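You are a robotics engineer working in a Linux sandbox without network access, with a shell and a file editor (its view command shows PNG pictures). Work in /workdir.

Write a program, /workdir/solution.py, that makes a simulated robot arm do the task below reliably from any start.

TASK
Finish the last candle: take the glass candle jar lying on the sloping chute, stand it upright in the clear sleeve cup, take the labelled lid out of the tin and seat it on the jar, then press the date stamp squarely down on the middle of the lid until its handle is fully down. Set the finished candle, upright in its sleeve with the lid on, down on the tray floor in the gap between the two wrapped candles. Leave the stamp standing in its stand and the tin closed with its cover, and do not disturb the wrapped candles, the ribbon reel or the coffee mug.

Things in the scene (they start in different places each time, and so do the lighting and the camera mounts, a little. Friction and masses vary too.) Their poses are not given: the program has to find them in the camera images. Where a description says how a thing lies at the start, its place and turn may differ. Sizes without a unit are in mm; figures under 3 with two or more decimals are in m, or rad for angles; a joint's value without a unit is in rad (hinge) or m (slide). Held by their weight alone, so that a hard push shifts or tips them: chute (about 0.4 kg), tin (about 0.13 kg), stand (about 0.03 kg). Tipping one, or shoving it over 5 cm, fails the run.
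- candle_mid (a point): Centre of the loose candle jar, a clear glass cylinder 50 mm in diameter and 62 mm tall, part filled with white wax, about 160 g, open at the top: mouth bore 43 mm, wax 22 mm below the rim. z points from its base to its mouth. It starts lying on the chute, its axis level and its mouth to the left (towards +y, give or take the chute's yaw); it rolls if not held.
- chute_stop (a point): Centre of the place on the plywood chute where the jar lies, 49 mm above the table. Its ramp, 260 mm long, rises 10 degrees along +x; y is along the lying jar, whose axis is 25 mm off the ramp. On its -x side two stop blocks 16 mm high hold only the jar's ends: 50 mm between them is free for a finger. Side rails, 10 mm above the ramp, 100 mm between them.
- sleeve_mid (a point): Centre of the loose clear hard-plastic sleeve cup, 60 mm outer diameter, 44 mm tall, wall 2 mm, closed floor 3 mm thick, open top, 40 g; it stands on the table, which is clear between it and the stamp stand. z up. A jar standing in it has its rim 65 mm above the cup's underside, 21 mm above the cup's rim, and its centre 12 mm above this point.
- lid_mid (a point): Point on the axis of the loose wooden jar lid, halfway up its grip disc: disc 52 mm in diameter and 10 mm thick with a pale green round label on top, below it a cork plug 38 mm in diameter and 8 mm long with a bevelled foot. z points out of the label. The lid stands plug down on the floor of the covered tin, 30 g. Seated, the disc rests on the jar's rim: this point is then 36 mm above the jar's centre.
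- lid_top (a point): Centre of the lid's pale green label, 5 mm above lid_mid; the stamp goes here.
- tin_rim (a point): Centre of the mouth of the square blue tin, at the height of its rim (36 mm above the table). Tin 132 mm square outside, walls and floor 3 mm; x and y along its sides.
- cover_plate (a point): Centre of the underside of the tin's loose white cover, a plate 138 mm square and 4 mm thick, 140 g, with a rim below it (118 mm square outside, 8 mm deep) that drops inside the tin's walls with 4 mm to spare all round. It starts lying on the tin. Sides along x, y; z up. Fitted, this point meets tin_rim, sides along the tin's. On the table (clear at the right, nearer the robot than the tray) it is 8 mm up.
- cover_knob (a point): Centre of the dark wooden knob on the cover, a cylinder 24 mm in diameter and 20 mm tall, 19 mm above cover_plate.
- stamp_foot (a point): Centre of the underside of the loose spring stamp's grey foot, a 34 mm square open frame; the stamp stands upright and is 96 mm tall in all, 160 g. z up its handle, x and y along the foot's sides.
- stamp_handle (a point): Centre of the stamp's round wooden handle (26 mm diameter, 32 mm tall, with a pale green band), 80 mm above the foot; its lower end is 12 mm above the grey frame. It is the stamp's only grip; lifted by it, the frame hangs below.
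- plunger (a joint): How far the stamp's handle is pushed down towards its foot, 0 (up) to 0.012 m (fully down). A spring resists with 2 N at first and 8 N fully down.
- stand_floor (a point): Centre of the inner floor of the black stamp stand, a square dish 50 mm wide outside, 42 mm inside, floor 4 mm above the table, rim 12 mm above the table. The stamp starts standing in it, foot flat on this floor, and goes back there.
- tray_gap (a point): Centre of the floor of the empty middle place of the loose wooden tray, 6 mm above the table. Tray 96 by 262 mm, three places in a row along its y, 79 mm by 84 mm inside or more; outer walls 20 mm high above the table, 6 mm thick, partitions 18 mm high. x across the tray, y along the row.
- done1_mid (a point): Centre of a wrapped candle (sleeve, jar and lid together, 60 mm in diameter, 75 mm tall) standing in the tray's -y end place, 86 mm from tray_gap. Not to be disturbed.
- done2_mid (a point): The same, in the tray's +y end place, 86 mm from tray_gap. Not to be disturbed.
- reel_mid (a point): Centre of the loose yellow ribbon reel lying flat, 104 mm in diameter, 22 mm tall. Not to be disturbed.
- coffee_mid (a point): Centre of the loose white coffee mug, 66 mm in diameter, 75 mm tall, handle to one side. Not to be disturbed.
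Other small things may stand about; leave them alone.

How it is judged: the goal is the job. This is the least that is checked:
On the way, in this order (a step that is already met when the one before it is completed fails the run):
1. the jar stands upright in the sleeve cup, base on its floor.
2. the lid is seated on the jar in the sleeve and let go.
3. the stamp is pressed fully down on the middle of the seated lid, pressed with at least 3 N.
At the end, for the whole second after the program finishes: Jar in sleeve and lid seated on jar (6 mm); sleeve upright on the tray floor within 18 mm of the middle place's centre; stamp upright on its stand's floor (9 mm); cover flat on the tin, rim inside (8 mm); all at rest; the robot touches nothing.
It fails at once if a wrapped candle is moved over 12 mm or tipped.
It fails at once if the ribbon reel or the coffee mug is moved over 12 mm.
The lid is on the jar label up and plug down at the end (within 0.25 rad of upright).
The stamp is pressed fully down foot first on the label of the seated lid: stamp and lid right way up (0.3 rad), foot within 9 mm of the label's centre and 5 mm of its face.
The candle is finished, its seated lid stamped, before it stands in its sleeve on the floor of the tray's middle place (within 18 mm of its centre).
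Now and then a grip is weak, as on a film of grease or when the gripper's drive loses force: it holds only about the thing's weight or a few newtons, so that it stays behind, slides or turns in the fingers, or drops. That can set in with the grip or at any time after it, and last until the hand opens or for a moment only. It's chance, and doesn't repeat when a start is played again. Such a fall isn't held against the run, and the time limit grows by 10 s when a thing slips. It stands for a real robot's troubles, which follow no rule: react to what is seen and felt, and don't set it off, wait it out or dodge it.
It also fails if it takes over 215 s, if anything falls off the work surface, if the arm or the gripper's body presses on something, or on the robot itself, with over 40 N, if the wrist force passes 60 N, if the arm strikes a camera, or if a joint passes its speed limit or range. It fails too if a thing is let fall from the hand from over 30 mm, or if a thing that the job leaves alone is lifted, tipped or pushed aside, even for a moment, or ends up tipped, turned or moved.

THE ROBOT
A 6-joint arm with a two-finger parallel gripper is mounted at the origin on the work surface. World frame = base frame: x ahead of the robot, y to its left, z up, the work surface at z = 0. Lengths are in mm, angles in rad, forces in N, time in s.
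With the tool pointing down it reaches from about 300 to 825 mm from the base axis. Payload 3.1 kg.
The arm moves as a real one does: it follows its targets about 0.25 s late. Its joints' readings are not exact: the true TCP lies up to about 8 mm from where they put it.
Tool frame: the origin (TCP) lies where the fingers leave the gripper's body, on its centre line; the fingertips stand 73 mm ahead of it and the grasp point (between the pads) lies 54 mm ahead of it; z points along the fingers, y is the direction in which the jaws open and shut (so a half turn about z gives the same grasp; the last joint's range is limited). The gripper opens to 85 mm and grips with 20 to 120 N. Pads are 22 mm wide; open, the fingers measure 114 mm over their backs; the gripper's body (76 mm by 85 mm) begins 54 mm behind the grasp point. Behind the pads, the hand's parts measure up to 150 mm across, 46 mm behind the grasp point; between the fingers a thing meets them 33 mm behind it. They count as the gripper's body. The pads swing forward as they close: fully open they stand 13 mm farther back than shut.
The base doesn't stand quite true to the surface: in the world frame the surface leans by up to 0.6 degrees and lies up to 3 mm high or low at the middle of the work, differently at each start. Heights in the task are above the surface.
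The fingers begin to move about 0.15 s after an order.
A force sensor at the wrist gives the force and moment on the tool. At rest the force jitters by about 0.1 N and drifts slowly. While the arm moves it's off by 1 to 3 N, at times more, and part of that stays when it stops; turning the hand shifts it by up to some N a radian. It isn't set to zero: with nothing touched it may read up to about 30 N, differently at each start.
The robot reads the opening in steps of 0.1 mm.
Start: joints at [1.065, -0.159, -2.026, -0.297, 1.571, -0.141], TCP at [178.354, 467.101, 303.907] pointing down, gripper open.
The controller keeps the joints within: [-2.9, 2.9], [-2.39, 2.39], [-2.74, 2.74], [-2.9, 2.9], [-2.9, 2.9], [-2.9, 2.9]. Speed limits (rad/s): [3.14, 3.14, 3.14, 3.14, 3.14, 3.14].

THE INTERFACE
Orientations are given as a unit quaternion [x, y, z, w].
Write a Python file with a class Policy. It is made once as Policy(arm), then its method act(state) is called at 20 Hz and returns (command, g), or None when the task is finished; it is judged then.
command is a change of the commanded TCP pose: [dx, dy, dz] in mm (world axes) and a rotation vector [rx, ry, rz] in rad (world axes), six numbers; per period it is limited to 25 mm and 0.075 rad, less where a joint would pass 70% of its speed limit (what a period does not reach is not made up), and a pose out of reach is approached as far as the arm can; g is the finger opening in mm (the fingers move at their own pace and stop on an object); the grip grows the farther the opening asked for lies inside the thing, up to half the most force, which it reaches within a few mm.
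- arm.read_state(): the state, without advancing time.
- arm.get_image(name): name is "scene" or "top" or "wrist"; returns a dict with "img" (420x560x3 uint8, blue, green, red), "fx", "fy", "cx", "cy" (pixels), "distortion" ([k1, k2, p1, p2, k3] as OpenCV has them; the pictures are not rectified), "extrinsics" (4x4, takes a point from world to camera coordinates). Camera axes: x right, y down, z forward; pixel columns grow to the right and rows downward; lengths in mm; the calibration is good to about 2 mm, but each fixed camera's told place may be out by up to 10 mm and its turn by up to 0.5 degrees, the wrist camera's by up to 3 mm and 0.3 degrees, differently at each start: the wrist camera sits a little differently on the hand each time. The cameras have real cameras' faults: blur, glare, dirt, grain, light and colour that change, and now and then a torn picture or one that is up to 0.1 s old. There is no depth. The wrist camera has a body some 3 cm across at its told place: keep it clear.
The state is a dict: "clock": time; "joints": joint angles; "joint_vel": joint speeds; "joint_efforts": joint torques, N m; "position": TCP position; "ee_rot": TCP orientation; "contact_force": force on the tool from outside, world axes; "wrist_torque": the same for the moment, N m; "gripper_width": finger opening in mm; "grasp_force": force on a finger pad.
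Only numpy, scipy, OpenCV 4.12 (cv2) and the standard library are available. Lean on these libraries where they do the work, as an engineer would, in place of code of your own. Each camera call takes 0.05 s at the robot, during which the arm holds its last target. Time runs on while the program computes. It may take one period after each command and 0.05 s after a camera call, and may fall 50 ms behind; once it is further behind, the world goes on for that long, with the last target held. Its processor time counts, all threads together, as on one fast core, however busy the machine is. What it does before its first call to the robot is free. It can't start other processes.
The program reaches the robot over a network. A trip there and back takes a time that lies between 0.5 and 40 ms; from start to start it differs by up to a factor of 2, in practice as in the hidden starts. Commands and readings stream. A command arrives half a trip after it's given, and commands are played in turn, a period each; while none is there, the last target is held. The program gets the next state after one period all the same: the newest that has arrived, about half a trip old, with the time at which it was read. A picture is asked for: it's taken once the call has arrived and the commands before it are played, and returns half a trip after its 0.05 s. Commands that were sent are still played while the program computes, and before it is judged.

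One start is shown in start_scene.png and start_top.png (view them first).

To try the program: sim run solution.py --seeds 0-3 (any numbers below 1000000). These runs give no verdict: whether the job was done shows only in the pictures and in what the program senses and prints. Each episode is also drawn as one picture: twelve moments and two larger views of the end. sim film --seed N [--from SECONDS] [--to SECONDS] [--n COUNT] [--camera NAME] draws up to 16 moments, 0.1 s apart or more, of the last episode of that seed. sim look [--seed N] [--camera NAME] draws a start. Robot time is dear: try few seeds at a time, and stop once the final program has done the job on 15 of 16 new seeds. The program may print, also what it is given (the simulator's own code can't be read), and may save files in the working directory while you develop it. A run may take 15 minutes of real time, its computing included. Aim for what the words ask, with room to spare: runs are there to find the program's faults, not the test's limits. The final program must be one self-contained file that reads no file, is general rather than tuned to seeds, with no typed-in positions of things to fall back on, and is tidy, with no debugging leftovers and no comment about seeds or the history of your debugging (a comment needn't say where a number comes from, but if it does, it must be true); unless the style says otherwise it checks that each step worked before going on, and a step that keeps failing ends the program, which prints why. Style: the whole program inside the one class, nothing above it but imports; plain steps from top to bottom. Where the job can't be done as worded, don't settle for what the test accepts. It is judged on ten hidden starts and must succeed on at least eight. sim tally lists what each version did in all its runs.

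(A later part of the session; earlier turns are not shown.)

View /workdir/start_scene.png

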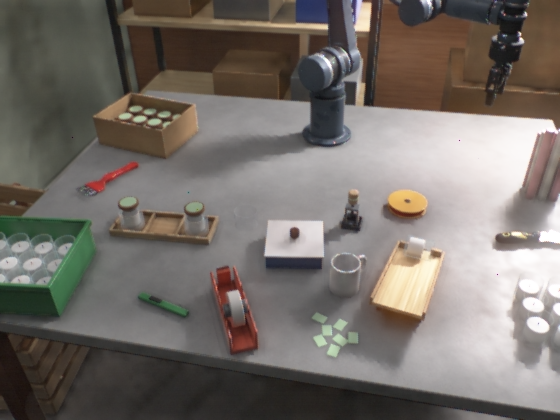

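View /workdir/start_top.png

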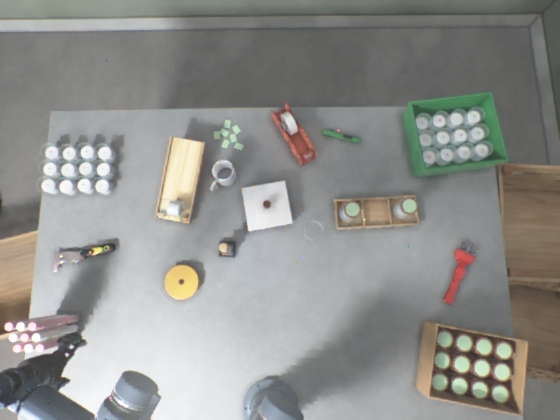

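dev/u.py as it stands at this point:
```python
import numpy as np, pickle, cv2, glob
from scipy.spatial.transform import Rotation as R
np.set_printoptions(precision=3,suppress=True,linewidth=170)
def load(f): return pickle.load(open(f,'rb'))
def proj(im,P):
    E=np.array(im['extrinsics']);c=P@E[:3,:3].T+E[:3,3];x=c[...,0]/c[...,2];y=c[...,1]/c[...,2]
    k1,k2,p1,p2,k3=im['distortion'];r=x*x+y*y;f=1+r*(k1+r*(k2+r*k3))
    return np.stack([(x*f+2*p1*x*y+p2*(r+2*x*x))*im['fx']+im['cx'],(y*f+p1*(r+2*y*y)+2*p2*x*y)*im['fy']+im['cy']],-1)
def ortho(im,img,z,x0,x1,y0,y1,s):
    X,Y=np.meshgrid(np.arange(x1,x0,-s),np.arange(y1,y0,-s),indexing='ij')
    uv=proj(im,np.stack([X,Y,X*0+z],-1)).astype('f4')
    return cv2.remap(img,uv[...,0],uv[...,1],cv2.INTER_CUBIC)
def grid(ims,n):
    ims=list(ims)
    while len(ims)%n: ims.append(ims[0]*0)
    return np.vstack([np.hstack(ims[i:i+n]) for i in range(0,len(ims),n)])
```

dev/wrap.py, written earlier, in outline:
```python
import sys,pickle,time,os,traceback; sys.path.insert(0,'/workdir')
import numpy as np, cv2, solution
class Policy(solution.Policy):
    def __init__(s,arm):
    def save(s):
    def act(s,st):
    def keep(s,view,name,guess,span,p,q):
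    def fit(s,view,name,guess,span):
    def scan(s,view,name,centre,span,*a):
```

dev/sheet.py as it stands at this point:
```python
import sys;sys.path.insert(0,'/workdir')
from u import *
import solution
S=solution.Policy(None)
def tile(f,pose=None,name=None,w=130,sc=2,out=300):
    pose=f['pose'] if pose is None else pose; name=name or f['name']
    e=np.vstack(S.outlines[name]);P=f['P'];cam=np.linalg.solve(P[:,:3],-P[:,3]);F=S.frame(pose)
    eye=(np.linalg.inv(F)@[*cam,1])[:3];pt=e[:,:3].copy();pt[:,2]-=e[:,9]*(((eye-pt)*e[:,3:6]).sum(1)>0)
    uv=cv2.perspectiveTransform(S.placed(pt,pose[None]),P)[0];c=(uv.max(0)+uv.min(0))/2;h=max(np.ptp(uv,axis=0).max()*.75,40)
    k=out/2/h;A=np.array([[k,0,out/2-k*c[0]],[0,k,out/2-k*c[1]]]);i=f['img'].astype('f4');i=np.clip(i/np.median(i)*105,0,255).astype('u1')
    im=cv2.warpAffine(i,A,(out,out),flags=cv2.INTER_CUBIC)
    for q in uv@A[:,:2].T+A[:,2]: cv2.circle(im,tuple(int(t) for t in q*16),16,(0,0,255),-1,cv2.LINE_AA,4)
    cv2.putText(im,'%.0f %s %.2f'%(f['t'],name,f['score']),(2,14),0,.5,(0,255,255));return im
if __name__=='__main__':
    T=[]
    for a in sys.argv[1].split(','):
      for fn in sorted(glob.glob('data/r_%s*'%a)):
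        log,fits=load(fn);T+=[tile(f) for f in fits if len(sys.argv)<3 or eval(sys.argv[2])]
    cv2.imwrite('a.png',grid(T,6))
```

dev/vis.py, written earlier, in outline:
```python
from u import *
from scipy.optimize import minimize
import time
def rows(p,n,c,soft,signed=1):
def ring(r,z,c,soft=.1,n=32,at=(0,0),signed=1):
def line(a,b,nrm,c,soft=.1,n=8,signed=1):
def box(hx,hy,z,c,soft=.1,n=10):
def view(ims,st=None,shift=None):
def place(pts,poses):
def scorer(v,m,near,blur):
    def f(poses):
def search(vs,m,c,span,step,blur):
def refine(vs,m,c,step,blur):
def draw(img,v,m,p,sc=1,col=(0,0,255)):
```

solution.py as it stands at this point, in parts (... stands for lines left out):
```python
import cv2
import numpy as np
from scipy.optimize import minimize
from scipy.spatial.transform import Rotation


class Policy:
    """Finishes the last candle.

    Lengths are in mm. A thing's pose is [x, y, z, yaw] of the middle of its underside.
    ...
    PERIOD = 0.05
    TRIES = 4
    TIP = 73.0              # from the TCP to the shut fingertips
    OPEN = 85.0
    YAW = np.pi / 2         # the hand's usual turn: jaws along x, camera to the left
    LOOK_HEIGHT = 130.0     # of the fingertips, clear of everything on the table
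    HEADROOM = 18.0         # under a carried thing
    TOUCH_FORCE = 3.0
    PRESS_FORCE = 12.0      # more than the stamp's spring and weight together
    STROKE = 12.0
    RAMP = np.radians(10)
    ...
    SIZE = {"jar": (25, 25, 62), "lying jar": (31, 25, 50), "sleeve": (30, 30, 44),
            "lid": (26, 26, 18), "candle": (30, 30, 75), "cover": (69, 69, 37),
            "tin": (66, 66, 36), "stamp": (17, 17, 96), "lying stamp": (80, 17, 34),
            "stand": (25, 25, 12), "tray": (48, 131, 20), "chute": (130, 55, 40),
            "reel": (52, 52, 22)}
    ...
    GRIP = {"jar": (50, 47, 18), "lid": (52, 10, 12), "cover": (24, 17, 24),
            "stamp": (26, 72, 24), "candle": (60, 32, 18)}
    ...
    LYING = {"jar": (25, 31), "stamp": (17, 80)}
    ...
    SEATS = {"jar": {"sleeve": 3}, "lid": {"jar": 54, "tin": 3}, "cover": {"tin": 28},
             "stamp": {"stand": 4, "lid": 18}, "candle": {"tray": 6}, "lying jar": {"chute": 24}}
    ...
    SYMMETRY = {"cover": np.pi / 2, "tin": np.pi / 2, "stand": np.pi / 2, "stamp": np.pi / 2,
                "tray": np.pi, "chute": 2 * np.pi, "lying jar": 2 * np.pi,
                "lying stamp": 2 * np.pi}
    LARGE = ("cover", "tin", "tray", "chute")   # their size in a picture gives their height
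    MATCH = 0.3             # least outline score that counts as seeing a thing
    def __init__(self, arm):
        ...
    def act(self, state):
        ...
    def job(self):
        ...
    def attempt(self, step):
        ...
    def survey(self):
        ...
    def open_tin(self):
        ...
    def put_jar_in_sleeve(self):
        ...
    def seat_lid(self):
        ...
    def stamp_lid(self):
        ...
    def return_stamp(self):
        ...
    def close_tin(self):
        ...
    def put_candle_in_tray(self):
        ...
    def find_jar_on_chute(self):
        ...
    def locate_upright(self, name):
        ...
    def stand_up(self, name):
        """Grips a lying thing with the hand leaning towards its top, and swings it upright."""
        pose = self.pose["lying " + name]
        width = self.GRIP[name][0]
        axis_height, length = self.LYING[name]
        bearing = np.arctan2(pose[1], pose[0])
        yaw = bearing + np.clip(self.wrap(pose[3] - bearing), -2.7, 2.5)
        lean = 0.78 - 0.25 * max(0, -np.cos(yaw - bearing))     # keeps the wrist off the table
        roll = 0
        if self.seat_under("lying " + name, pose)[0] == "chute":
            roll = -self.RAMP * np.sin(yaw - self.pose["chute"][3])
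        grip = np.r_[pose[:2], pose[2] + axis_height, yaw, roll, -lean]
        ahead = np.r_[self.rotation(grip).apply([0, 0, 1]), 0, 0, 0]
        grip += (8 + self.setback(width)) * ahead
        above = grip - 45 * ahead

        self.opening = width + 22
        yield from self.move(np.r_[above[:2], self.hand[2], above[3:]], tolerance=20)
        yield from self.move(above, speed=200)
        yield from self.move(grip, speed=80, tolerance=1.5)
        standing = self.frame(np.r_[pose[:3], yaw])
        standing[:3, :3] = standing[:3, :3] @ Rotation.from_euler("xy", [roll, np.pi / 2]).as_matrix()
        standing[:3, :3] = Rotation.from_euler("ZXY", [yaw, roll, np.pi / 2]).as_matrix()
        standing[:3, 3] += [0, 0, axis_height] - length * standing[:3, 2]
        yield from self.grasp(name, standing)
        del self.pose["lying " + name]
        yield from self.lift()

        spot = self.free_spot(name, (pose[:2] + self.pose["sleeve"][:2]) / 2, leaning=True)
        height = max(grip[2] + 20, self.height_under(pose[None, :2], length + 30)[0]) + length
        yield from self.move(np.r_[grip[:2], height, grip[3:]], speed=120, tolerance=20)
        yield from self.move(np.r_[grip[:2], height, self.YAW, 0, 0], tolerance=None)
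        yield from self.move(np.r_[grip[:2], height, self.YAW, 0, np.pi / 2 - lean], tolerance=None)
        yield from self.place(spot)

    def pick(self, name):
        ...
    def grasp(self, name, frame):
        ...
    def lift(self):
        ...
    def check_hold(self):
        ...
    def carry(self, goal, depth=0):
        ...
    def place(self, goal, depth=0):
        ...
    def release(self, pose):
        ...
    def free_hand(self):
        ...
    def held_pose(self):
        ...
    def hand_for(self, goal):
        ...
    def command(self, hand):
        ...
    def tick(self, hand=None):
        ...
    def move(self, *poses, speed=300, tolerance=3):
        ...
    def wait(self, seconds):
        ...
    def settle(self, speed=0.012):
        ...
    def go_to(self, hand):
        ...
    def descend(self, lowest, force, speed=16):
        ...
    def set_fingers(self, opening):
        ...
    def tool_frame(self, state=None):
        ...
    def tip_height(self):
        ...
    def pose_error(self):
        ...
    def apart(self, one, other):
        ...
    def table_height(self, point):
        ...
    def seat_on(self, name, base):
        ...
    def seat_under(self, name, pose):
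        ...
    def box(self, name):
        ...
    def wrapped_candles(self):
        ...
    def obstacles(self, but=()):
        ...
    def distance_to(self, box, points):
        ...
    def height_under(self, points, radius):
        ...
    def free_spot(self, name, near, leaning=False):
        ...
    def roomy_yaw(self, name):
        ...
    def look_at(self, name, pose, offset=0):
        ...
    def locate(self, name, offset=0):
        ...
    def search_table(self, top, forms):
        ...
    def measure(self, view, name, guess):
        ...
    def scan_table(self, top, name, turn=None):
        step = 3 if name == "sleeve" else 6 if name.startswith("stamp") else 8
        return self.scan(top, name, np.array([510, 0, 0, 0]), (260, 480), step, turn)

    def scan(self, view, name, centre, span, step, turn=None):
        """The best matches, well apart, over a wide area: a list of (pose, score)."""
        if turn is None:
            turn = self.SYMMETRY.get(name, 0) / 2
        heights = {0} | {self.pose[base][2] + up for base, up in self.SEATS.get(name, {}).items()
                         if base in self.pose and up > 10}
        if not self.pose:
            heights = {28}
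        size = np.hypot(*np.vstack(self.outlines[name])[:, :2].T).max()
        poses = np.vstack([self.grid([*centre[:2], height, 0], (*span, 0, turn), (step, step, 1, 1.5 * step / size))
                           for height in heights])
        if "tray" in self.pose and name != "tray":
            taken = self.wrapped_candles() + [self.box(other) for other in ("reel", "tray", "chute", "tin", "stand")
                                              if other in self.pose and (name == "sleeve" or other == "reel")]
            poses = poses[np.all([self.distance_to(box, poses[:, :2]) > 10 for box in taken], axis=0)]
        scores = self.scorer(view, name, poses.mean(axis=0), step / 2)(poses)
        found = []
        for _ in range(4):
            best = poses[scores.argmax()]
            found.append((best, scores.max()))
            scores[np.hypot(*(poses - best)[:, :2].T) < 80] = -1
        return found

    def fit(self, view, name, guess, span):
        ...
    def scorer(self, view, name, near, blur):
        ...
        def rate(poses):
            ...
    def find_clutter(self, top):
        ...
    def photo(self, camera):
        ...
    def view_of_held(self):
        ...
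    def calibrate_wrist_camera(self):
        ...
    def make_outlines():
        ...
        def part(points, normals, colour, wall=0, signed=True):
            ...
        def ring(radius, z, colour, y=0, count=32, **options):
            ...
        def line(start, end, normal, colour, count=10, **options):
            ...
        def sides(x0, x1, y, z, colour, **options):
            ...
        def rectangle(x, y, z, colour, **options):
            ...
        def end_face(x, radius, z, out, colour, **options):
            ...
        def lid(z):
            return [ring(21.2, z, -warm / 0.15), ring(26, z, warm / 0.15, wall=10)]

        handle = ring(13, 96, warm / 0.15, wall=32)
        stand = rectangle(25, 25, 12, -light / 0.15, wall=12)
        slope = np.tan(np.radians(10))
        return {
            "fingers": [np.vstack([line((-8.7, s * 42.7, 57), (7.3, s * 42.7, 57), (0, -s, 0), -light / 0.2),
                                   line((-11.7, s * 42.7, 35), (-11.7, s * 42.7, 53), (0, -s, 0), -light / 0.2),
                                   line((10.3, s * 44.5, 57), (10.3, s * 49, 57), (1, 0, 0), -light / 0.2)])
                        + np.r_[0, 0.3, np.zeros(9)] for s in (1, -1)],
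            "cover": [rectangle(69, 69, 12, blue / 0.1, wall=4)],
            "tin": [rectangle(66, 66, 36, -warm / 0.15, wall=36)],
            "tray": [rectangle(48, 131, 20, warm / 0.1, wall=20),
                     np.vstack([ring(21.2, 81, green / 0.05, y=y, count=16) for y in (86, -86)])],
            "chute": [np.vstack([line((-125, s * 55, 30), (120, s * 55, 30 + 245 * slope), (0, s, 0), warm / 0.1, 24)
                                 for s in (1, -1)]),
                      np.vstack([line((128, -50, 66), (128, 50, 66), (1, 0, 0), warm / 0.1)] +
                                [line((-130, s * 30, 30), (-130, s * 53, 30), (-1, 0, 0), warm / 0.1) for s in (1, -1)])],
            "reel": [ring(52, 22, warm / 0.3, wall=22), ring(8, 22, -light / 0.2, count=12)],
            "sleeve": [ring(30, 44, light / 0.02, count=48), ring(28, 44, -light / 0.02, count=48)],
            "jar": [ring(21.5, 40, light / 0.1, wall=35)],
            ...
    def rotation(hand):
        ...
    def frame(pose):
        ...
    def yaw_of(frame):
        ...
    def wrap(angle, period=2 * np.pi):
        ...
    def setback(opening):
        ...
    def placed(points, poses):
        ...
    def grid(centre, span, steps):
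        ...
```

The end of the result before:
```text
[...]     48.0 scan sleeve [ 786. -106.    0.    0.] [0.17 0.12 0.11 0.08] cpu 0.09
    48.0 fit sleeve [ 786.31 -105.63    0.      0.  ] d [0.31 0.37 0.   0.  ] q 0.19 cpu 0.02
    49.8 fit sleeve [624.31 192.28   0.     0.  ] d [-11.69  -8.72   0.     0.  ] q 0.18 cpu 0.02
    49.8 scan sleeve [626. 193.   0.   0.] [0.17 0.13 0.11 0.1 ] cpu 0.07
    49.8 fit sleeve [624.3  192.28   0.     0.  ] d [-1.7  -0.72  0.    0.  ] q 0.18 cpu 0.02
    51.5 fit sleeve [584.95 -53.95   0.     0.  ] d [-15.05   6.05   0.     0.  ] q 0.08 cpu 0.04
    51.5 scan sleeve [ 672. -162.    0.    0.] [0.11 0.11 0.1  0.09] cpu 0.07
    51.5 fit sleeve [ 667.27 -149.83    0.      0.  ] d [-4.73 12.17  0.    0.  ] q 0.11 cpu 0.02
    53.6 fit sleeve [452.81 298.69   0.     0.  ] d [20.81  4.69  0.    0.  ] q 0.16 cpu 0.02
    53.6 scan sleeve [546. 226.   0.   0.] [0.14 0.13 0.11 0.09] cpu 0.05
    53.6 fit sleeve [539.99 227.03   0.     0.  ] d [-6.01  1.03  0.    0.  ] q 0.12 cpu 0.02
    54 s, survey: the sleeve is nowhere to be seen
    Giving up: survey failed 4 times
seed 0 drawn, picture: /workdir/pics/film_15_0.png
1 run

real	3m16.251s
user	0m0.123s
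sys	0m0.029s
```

```bash
cd /workdir/dev; cat > t1.py <<'E'
import sys;sys.path.insert(0,'/workdir')
from u import *
import solution,vis
truth=[(423,150),(407,133),(420,72),(446,-141),(517,-133),(450,154),(497,-118),(469,82)]
class Arm:
    def __init__(s,p): s.p=p;s.i=0
    def get_image(s,n): s.i+=1; return [q[2] for q in s.p if q[1]==n][s.i%3]
    def read_state(s): return s.p[0][3]
def ring(r,z,c,n=32,signed=1):
    a=np.arange(n)*2*np.pi/n;d=np.c_[np.cos(a),np.sin(a),0*a];return np.c_[r*d+[0,0,z],d,np.tile(c,(n,1)),0*a,0*a+signed]
L=np.ones(3)/3;out=[]
for k,f in enumerate(sorted(glob.glob('data/p1_*'))):
    log,pics=load(f);S=solution.Policy(Arm(pics));top=S.photo('top');sc=S.photo('scene')
    pts,bare=S.find_clutter(top);B=bare.reshape(120,220)
    o=[cv2.cvtColor(np.uint8(np.clip(B*2,0,255))[::-1,::-1],8)];o=[cv2.resize(o[0],(440,240))]
    for v in(top,sc):
        u,w=cv2.perspectiveTransform(np.float32([[[*truth[k],22]]]),v[1])[0,0].astype(int);c=v[0][w-24:w+24,u-24:u+24];o.append(cv2.resize(np.uint8(np.clip(128+(c-np.median(c))*600,0,255)),(240,240),interpolation=cv2.INTER_CUBIC))
    out.append(np.hstack(o))
    for nm,m in dict(dark=[ring(32,22,-L/.02),ring(26,22,L/.02)],uns=[ring(32,22,-L/.02,signed=0),ring(26,22,L/.02,signed=0)]).items():
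        S.outlines['x']=m;G=S.grid([510,0,0,0],(260,480,0,0),(3,3,1,1));G=G[B[((G[:,0]-200)/5).astype(int),((G[:,1]+550)/5).astype(int)]>35]
        s=S.scorer(top,'x',G.mean(0),0)(G);near=np.hypot(*(G[:,:2]-truth[k]).T)<25
        print(k,nm,'true %.2f other %.2f'%(s[near].max(),s[~near].max()),G[near][s[near].argmax()],G[~near][s[~near].argmax()])
cv2.imwrite('a.png',grid(out,2))
E
python3 t1.py
```

View /workdir/dev/a.png

```text
0 dark true 0.34 other 0.18 [423 156   0   0] [546 366   0   0]
0 uns true 0.43 other 0.74 [420 159   0   0] [ 549 -186    0    0]
1 dark true 0.47 other 0.18 [423 132   0   0] [ 450 -162    0    0]
1 uns true 0.49 other 0.70 [423 132   0   0] [ 642 -477    0    0]
2 dark true 0.43 other 0.19 [432  72   0   0] [636   0   0   0]
2 uns true 0.49 other 0.67 [432  72   0   0] [ 618 -309    0    0]
3 dark true 0.27 other 0.15 [ 450 -147    0    0] [ 654 -138    0    0]
3 uns true 0.32 other 0.57 [ 450 -153    0    0] [ 762 -480    0    0]
4 dark true 0.33 other 0.18 [ 510 -132    0    0] [ 567 -141    0    0]
4 uns true 0.43 other 0.58 [ 510 -138    0    0] [ 765 -465    0    0]
5 dark true 0.29 other 0.19 [456 144   0   0] [504 -63   0   0]
5 uns true 0.50 other 0.71 [453 150   0   0] [762 132   0   0]
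6 dark true 0.32 other 0.19 [ 495 -120    0    0] [ 537 -156    0    0]
6 uns true 0.47 other 0.62 [ 495 -120    0    0] [ 714 -171    0    0]
7 dark true 0.52 other 0.20 [474  72   0   0] [513  66   0   0]
7 uns true 0.55 other 0.68 [474  72   0   0] [ 531 -480    0    0]
```

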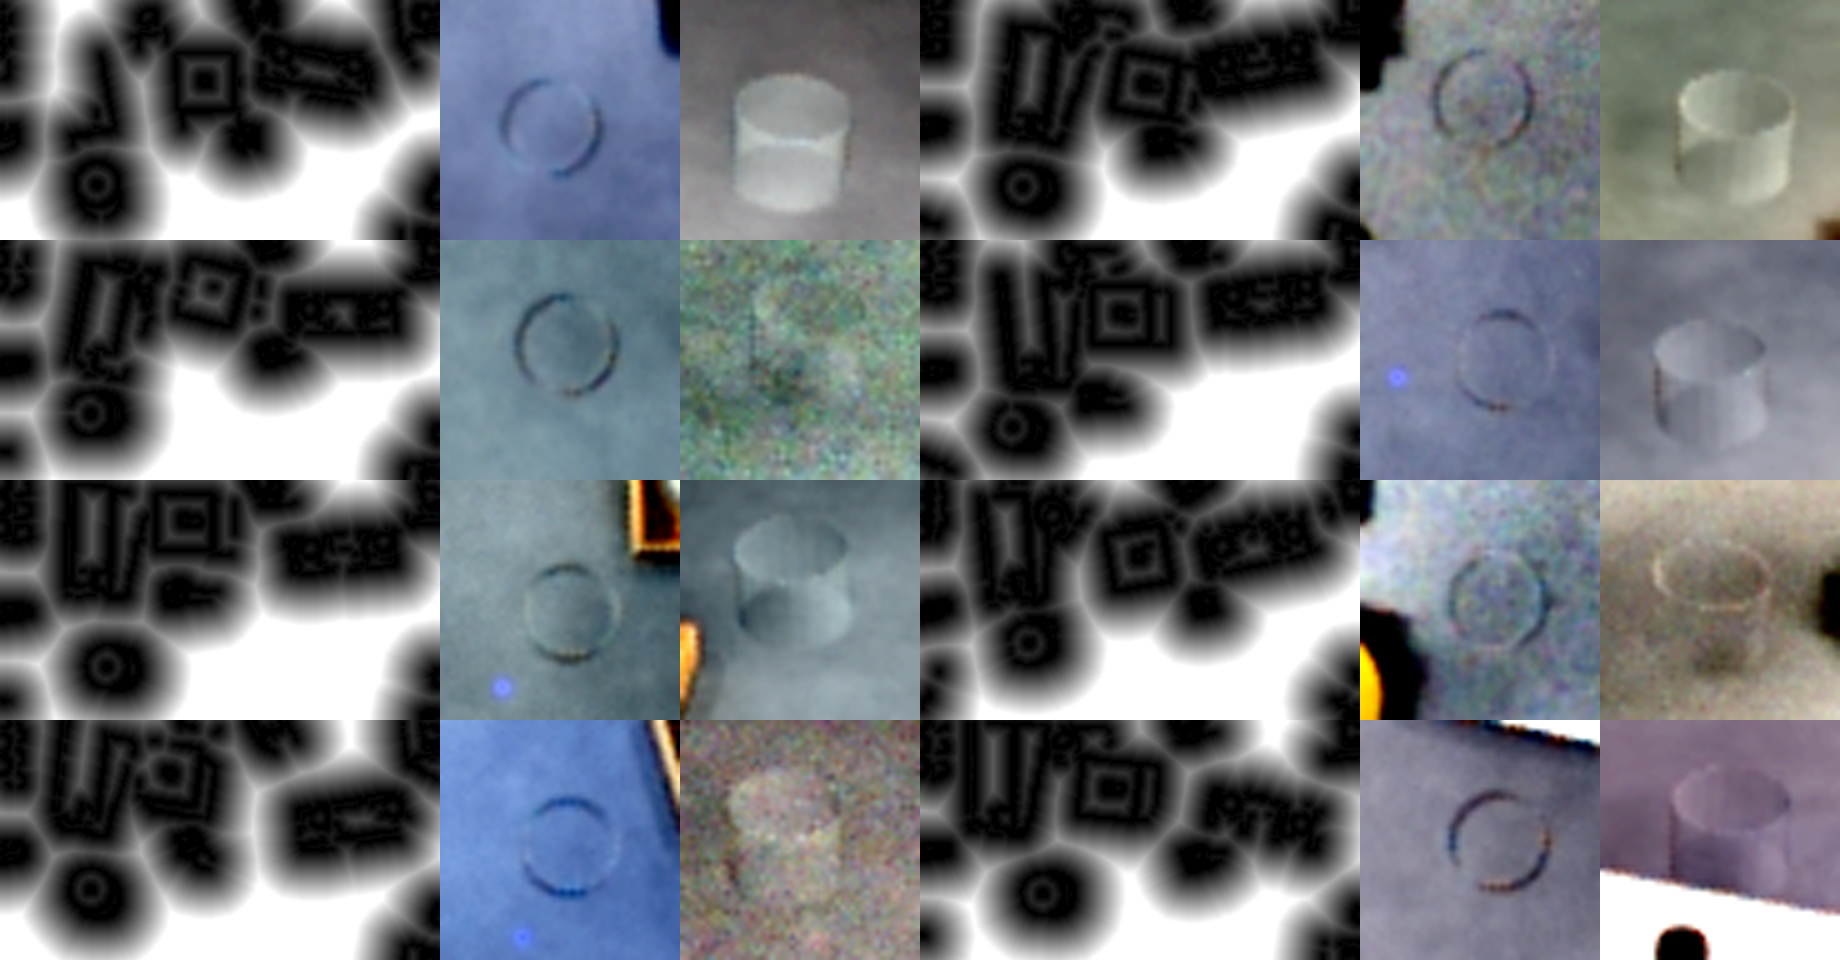

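```bash
cd /workdir; python3 - <<'E'
s=open('solution.py').read()
def rep(a,b):
    global s
    assert s.count(a)==1,(s.count(a),a); s=s.replace(a,b)
rep('''        step = 3 if name == "sleeve" else 6 if name.startswith("stamp") else 8
        return''','''        if name == "sleeve":
            name = "sleeve from afar"
        step = 3 if name.startswith("sleeve") else 6 if name.startswith("stamp") else 8
        return''')
rep('''            taken = self.wrapped_candles() + [self.box(other) for other in ("reel", "tray", "chute", "tin", "stand")
                                              if other in self.pose and (name == "sleeve" or other == "reel")]
            poses = poses[np.all([self.distance_to(box, poses[:, :2]) > 10 for box in taken], axis=0)]
''','''            taken = self.obstacles() if name.startswith("sleeve") else self.wrapped_candles()
            poses = poses[np.all([self.distance_to(box, poses[:, :2]) > 20 for box in taken], axis=0)]
        if name == "sleeve from afar":
            points, bare = self.clutter
            poses = poses[bare[KDTree(points).query(poses[:, :2])[1]] > 30]
''')
rep('''            "jar": [ring(21.5''','''            "sleeve from afar": [ring(32, 22, -light / 0.02), ring(26, 22, light / 0.02)],
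            "jar": [ring(21.5''')
rep('''from scipy.spatial.transform''','''from scipy.spatial import KDTree
from scipy.spatial.transform''')
rep('''        standing[:3, :3] = standing[:3, :3] @ Rotation.from_euler("xy", [roll, np.pi / 2]).as_matrix()
''','')
open('solution.py','w').write(s)
E
cd dev; cat > t2.py <<'E'
import sys;sys.path.insert(0,'/workdir')
from u import *
import wrap
class Arm:
    def __init__(s,p): s.p=p;s.i=0
    def get_image(s,n): s.i+=1; return [q[2] for q in s.p if q[1]==n][s.i%3]
    def read_state(s): return [q[3] for q in s.p if q[1]=='wrist'][0]
for k,f in enumerate(sorted(glob.glob('data/p1_*'))):
    log,pics=load(f);S=wrap.Policy(Arm(pics));S.act(log[0][0])
E
python3 t2.py | grep -E "sleeve|fingers|Error|File"; cd ..;  sim run dev/wrap.py --seeds 0
```

```text
3.3 fit fingers [-2.27 -1.36  0.81  0.  ] d [-2.27 -1.36  0.81  0.  ] q 0.58 cpu 0.02
3.3 scan sleeve from afar [423. 156.   0.   0.] [0.34 0.16 0.15 0.14] cpu 0.28
3.3 fit fingers [-3.33  0.99  1.81  0.  ] d [-3.33  0.99  1.81  0.  ] q 0.59 cpu 0.03
3.3 scan sleeve from afar [423. 132.   0.   0.] [0.47 0.18 0.18 0.18] cpu 0.26
3.3 fit fingers [-2.64  1.67  0.12  0.  ] d [-2.64  1.67  0.12  0.  ] q 0.68 cpu 0.02
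3.3 scan sleeve from afar [432.  72.   0.   0.] [0.43 0.17 0.15 0.14] cpu 0.30
3.3 fit fingers [-0.77  0.77 -0.21  0.  ] d [-0.77  0.77 -0.21  0.  ] q 0.67 cpu 0.02
3.3 scan sleeve from afar [ 450. -147.    0.    0.] [0.27 0.15 0.14 0.14] cpu 0.27
3.3 fit fingers [-0.57  0.73  3.36  0.  ] d [-0.57  0.73  3.36  0.  ] q 0.70 cpu 0.02
3.3 scan sleeve from afar [ 510. -132.    0.    0.] [0.33 0.16 0.14 0.12] cpu 0.27
3.3 fit fingers [-0.87  1.67 -1.25  0.  ] d [-0.87  1.67 -1.25  0.  ] q 0.62 cpu 0.02
3.3 scan sleeve from afar [456. 144.   0.   0.] [0.29 0.19 0.19 0.18] cpu 0.30
3.3 fit fingers [1.06 1.27 2.74 0.  ] d [1.06 1.27 2.74 0.  ] q 0.55 cpu 0.03
3.3 scan sleeve from afar [ 495. -120.    0.    0.] [0.32 0.15 0.13 0.12] cpu 0.28
3.3 fit fingers [-1.06 -0.09  0.36  0.  ] d [-1.06 -0.09  0.36  0.  ] q 0.65 cpu 0.02
3.3 scan sleeve from afar [474.  72.   0.   0.] [0.52 0.19 0.15 0.14] cpu 0.32
seed 0: ran (63.42 s, 0.82 s of it while the program computed)
  peaks (forces smoothed over 0.04 s; joint_speed as a share of its limit): {'wrist_N': 21.37, 'joint_speed': 0.52}
  printed:
    id 218028_319
    0.2 fit fingers [-2.25  1.66 -0.51  0.  ] d [-2.25  1.66 -0.51  0.  ] q 0.60 cpu 0.02
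    0.4 scan cover [654.    16.    28.    -0.26] [0.69 0.33 0.3  0.29] cpu 0.45
    0.4 scan tray [ 614. -304.    0.    0.] [0.71 0.26 0.25 0.21] cpu 0.71
    0.4 scan chute [590.   288.     0.    -0.26] [0.54 0.43 0.27 0.25] cpu 0.71
    0.4 scan reel [366. 312.   0.   0.] [0.55 0.23 0.19 0.18] cpu 0.03
    0.4 scan stamp in stand [ 516.   -132.      0.      0.27] [0.55 0.29 0.28 0.28] cpu 0.55
    0.4 scan sleeve from afar [432.  72.   0.   0.] [0.44 0.17 0.16 0.15] cpu 0.22
    4.7 fit sleeve [421.77  72.85   0.     0.  ] d [-10.23   0.85   0.     0.  ] q 0.54 cpu 0.04
    6.4 fit cover [645.41  25.41  29.6   -0.24] d [-8.59  9.41  1.6   0.02] q 0.82 cpu 0.09
    9.0 fit held cover [ 0.04 -0.03  0.    0.  ] d [ 0.04 -0.03  0.    0.  ] q 0.56 cpu 0.03
    9.8 fit held cover [ 0.    0.   -1.12  0.  ] d [ 0.    0.   -1.12  0.  ] q 0.50 cpu 0.02
    13.0 fit held cover [0. 0. 0. 0.] d [0. 0. 0. 0.] q 0.54 cpu 0.02
    14.8 descend cover short -0.3 force 17.0 21.771
    16.7 fit cover [ 416.57 -306.82   -0.54   -0.24] d [ 1.57 -1.82 -0.54  0.  ] q 0.82 cpu 0.07
    18.3 fit tray [ 607.21 -294.81    0.51    0.06] d [-6.79  9.19  1.04  0.06] q 0.60 cpu 0.21
    21.2 fit chute [575.29 292.36   4.8   -0.24] d [-14.71   4.36   4.35   0.02] q 0.41 cpu 0.16
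    21.2 fit lying jar [479.45 309.65  28.8    1.31] d [ 1.39 -6.09  0.   -0.03] q 0.55 cpu 0.05
    24.7 fit held jar [-1.63 -1.36  0.    0.  ] d [-1.63 -1.36  0.    0.  ] q 0.20 cpu 0.03
    25.4 fit held jar [ 0.    0.   21.47  0.  ] d [ 0.    0.   21.47  0.  ] q 0.14 cpu 0.02
    25 s, put_jar_in_sleeve: the jar is askew in the fingers
    28.0 fit held jar [ 0.    0.   26.06  0.  ] d [ 0.    0.   26.06  0.  ] q 0.15 cpu 0.02
    While setting it down: the jar is askew in the fingers
    31.3 fit jar [413.57 192.95   3.35   1.57] d [-7.24  3.45  0.    0.  ] q 0.55 cpu 0.03
    32.7 fit sleeve [421.75  73.67   2.48   0.  ] d [-0.02  0.83  0.    0.  ] q 0.49 cpu 0.04
    33.9 fit jar [413.78 192.98   3.35   1.57] d [0.21 0.02 0.   0.  ] q 0.53 cpu 0.03
    36.0 fit held jar [1.93 1.14 0.   0.  ] d [1.93 1.14 0.   0.  ] q 0.31 cpu 0.02
    36.8 fit held jar [ 0.    0.   -1.12  0.  ] d [ 0.    0.   -1.12  0.  ] q 0.31 cpu 0.02
    38.3 fit held jar [ 0.    0.   -1.59  0.  ] d [ 0.    0.   -1.59  0.  ] q 0.32 cpu 0.01
    42.5 descend jar short -1.5 force 19.7 47.109
    44.3 fit jar [422.    75.64   5.48   0.  ] d [0.25 1.97 0.   0.  ] q 0.40 cpu 0.02
    46.0 fit tin [644.68  25.56   0.89  -0.24] d [-9.32  9.56 -2.06  0.02] q 0.56 cpu 0.08
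    47.9 fit lid [651.41  25.37   3.89  -0.24] d [ 6.73 -0.18  0.    0.  ] q 0.67 cpu 0.02
    50.2 fit held lid [ 0.76 -0.8   0.    0.  ] d [ 0.76 -0.8   0.    0.  ] q 0.48 cpu 0.02
    50.9 fit held lid [ 0.    0.   -0.66  0.  ] d [ 0.    0.   -0.66  0.  ] q 0.48 cpu 0.02
    53.2 fit held lid [ 0.    0.   -0.09  0.  ] d [ 0.    0.   -0.09  0.  ] q 0.47 cpu 0.01
    55.3 descend lid short -1.7 force 14.6 47.601000000000006
    56.9 fit lid [423.83  75.69  59.48   0.  ] d [1.82 0.05 0.   0.  ] q 0.52 cpu 0.02
    58.5 fit stamp [ 507.03 -126.04    0.      0.38] d [-8.97  5.96  0.    0.11] q 0.46 cpu 0.04
    59.4 fit stand [ 508.14 -129.48    1.      0.41] d [-7.86  2.52  0.    0.14] q 0.44 cpu 0.08
    61.3 fit held stamp [-0.61 -1.39  0.    0.  ] d [-0.61 -1.39  0.    0.  ] q 0.43 cpu 0.02
    62.1 fit held stamp [ 0.    0.   -1.12  0.  ] d [ 0.    0.   -1.12  0.  ] q 0.43 cpu 0.02
    Traceback (most recent call last):
      File "/workdir/dev/wrap.py", line 12, in act
        try: r=super().act(st)
               ~~~~~~~~~~~^^^^
      File "/workdir/solution.py", line 67, in act
        return next(self.steps, None)
      File "/workdir/solution.py", line 76, in job
        yield from self.attempt(step)
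      File "/workdir/solution.py", line 84, in attempt
        yield from step()
      File "/workdir/solution.py", line 156, in stamp_lid
        label[3] = self.pose["stamp"][3]
                   ~~~~~~~~~^^^^^^^^^
    KeyError: 'stamp'
seed 0 drawn, picture: /workdir/pics/film_16_0.png
1 run
```

```bash
cd /workdir/dev; python3 sheet.py 218028 "f['t']>1"
```

View /workdir/dev/a.png

View /workdir/pics/film_16_0.png

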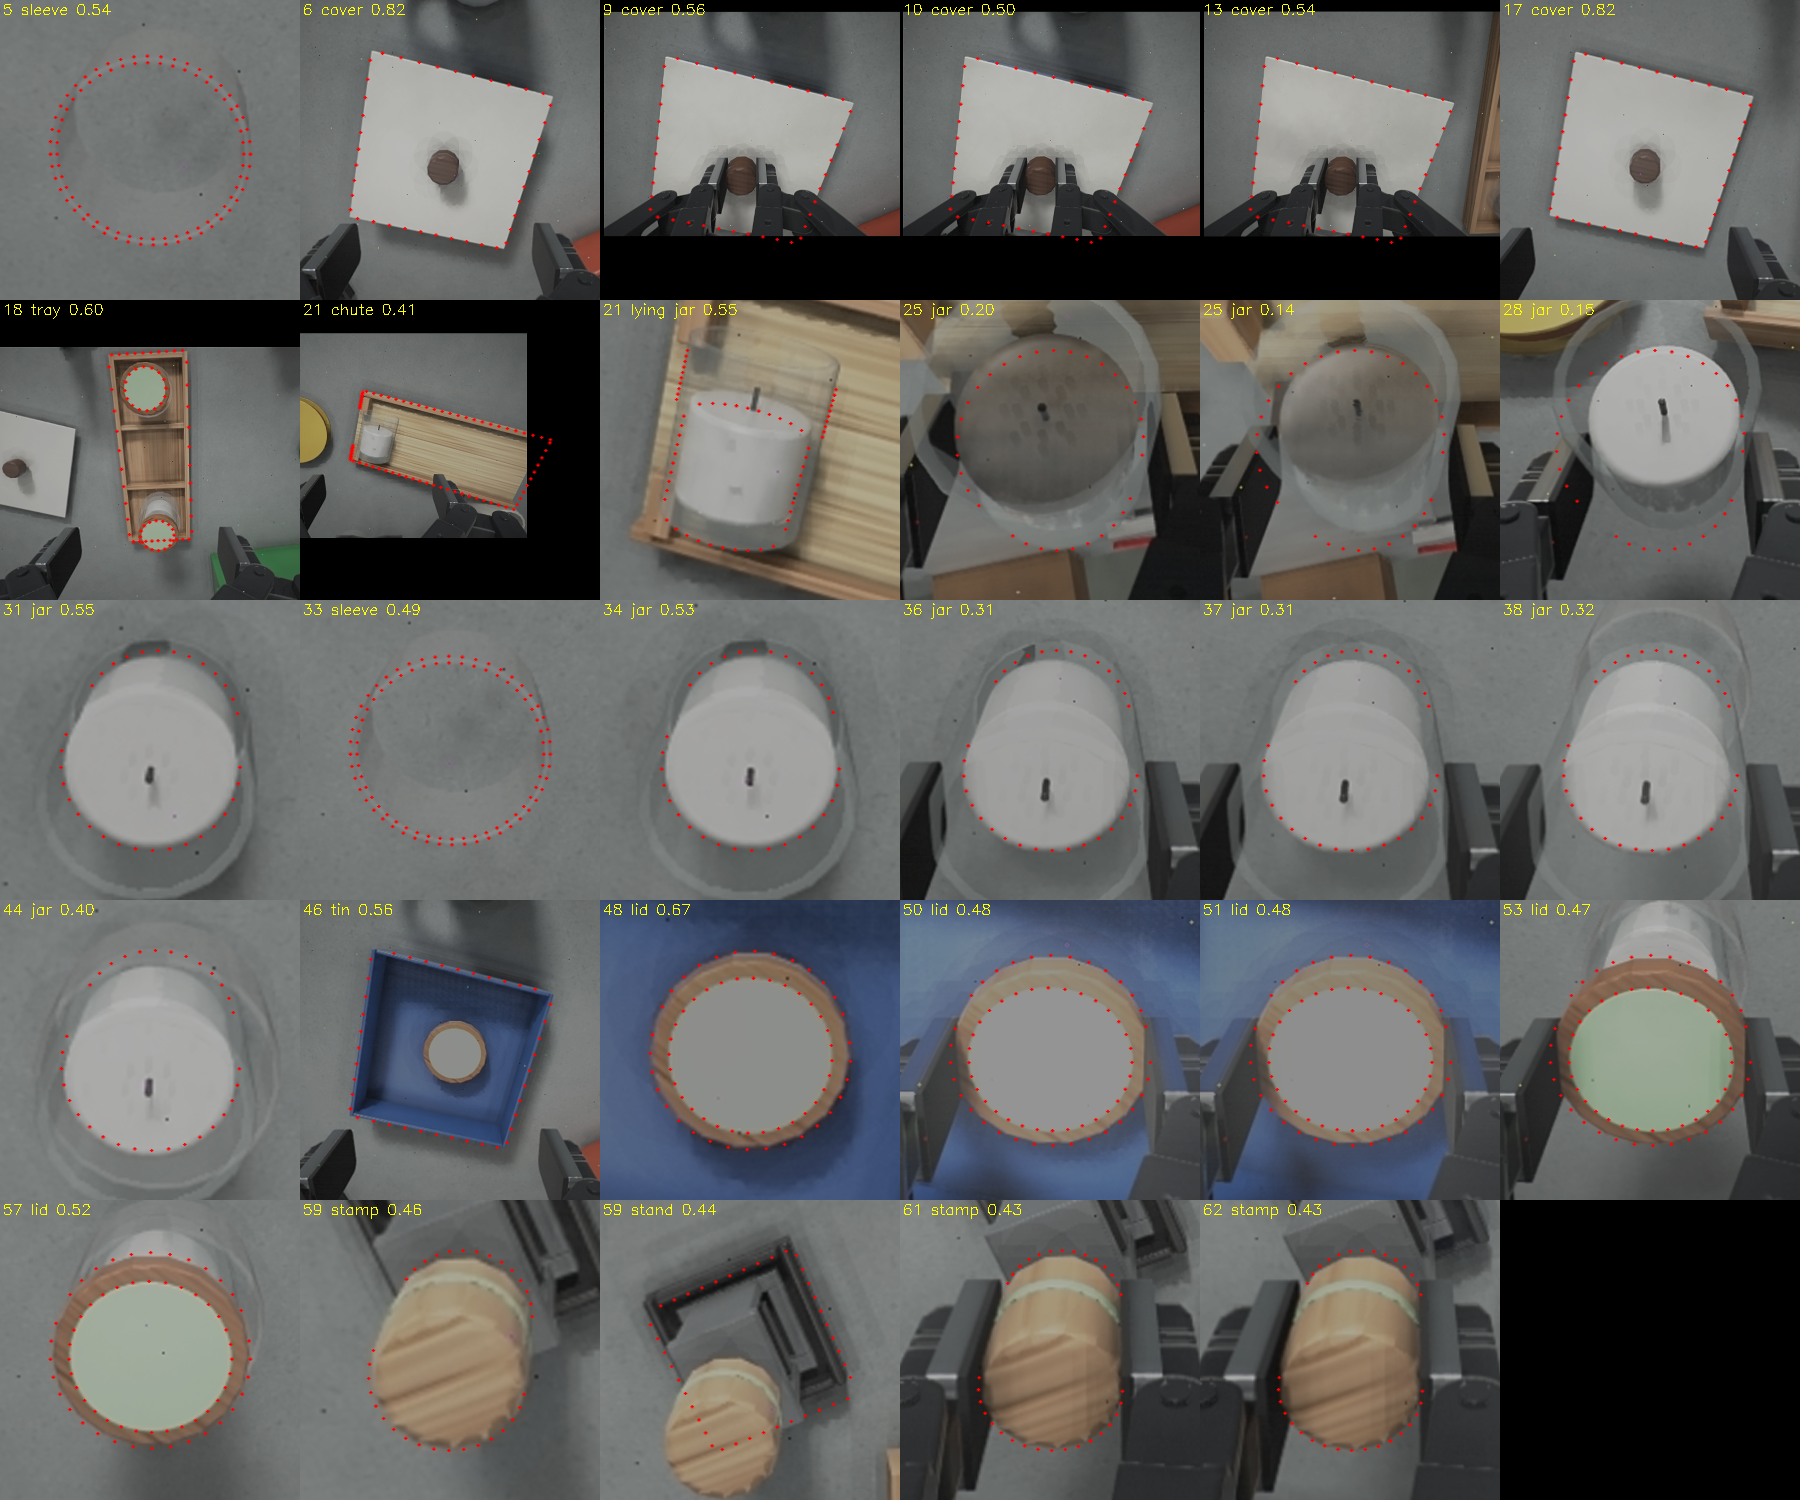

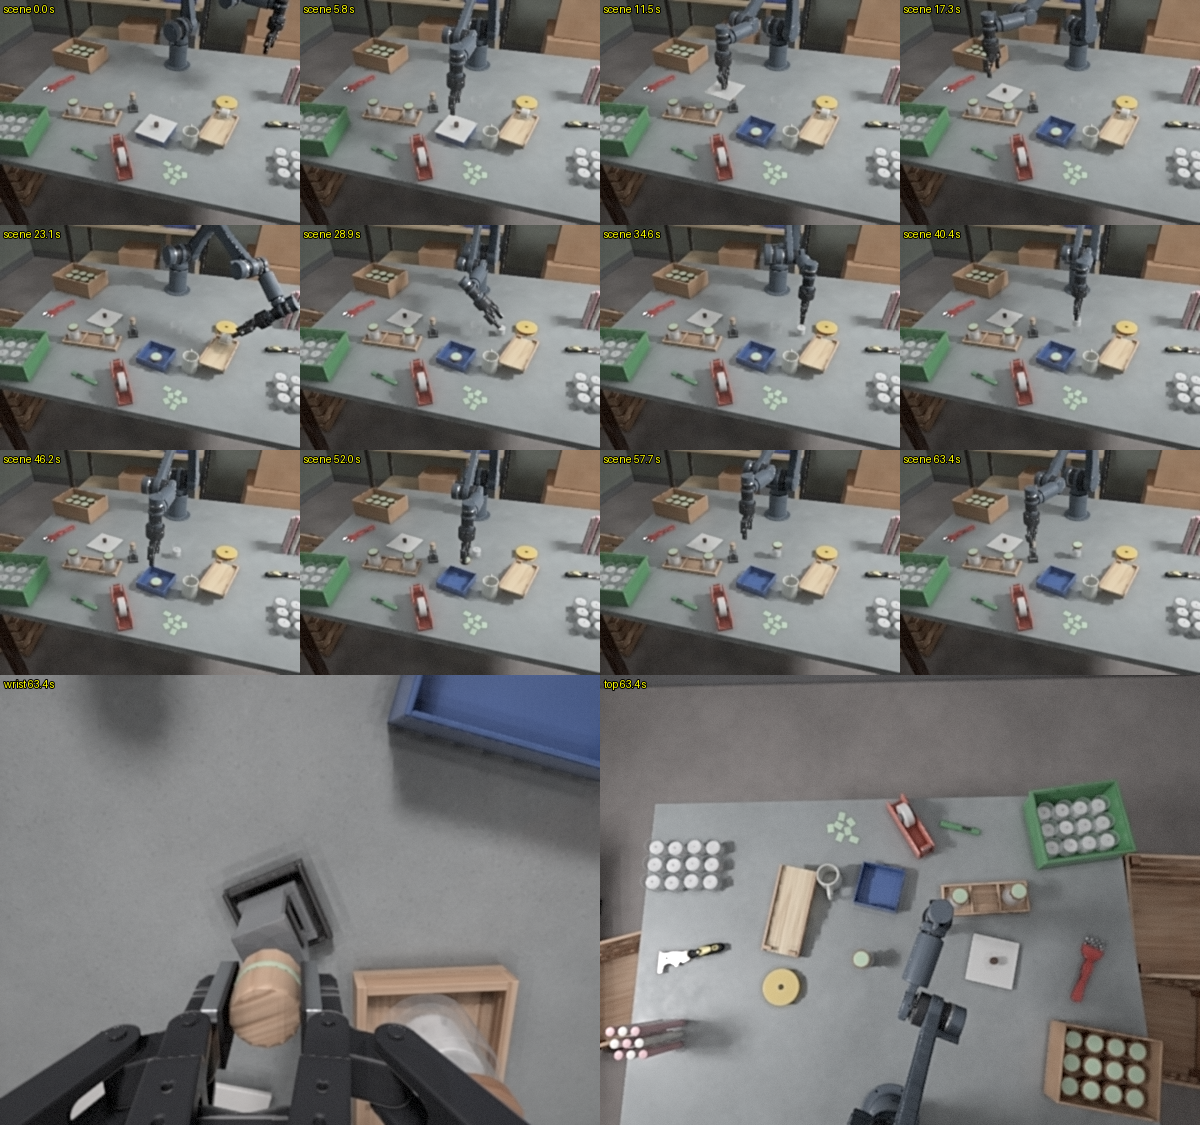

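```bash
cd /workdir/dev; cat > t3.py <<'E'
from sheet import *
import vis
log,fits=load(glob.glob('data/r_218028*')[0])
def V(f): return np.log(f['img'].astype('f4')+15),f['P']
def ring(r,z,c,wall=0,n=48,signed=1):
    a=np.arange(n)*2*np.pi/n;d=np.c_[np.cos(a),np.sin(a),0*a];return np.c_[r*d+[0,0,z],d,np.tile(c,(n,1)),0*a+wall,0*a+signed]
L=np.ones(3)/3;W=np.array([-1,0,1.])
def sweep(sel,mk,A,B):
    res=[]
    for a in A:
        row=[]
        for b in B:
            S.outlines['x']=mk(a,b);row.append(np.mean([S.fit(V(f),'x',f['pose'],(2,2,0,0))[1] for f in sel]))
        res.append(row)
    print(A,B);print(np.array(res))
J=[f for f in fits if f['name']=='jar' and f['t']>30]
sweep(J,lambda r,w:[ring(r,40,L/.1,w)],[20,20.4,20.8,21.2,21.5],[26,28,29,30,31,32])
sweep(J,lambda r,z:[ring(r,z,L/.03),ring(r-3.5,z,-L/.03)],[24.2,24.6,25,25.4],[62])
D=[f for f in fits if f['name']=='lid']
sweep(D,lambda r,z:[ring(r,18,-W/.15)],[20.4,20.7,21,21.3],[0])
sweep(D,lambda r,w:[ring(r,18,W/.15,w)],[25,25.4,25.7,26],[8,9,10])
sweep([f for f in fits if f['name']=='stamp'],lambda r,w:[ring(r,96,W/.15,w)],[12,12.4,12.7,13],[26,28,30,32])
O=[]
for f in sorted(glob.glob('data/p2_*')):
    log,pics=load(f)
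    for tag,n,ims,st,info in pics:
        if tag in('stamp','stamp2'):
            v=vis.view(ims,st);u,w=cv2.perspectiveTransform(np.float32([[[*info[:2],12]]]),v['K']@v['E'][:3])[0,0].astype(int);c=v['L'][w-65:w+65,u-65:u+65]
            O.append(cv2.resize(np.uint8(np.clip(190+(c-np.median(v['L']))*150,0,255)),(420,420),interpolation=cv2.INTER_CUBIC))
cv2.imwrite('a.png',grid(O,4))
E
python3 t3.py
```

View /workdir/dev/a.png

```text
[20, 20.4, 20.8, 21.2, 21.5] [26, 28, 29, 30, 31, 32]
[[0.52  0.558 0.575 0.591 0.603 0.613]
 [0.588 0.615 0.625 0.632 0.636 0.638]
 [0.616 0.627 0.629 0.628 0.624 0.617]
 [0.598 0.592 0.584 0.573 0.558 0.539]
 [0.551 0.529 0.512 0.492 0.462 0.44 ]]
[24.2, 24.6, 25, 25.4] [62]
[[0.325]
 [0.359]
 [0.401]
 [0.371]]
[20.4, 20.7, 21, 21.3] [0]
[[0.377]
 [0.443]
 [0.504]
 [0.536]]
[25, 25.4, 25.7, 26] [8, 9, 10]
[[0.553 0.564 0.572]
 [0.578 0.581 0.581]
 [0.575 0.572 0.566]
 [0.555 0.545 0.531]]
[12, 12.4, 12.7, 13] [26, 28, 30, 32]
[[0.301 0.36  0.407 0.438]
 [0.386 0.428 0.453 0.469]
 [0.435 0.461 0.479 0.472]
 [0.461 0.48  0.478 0.446]]
```

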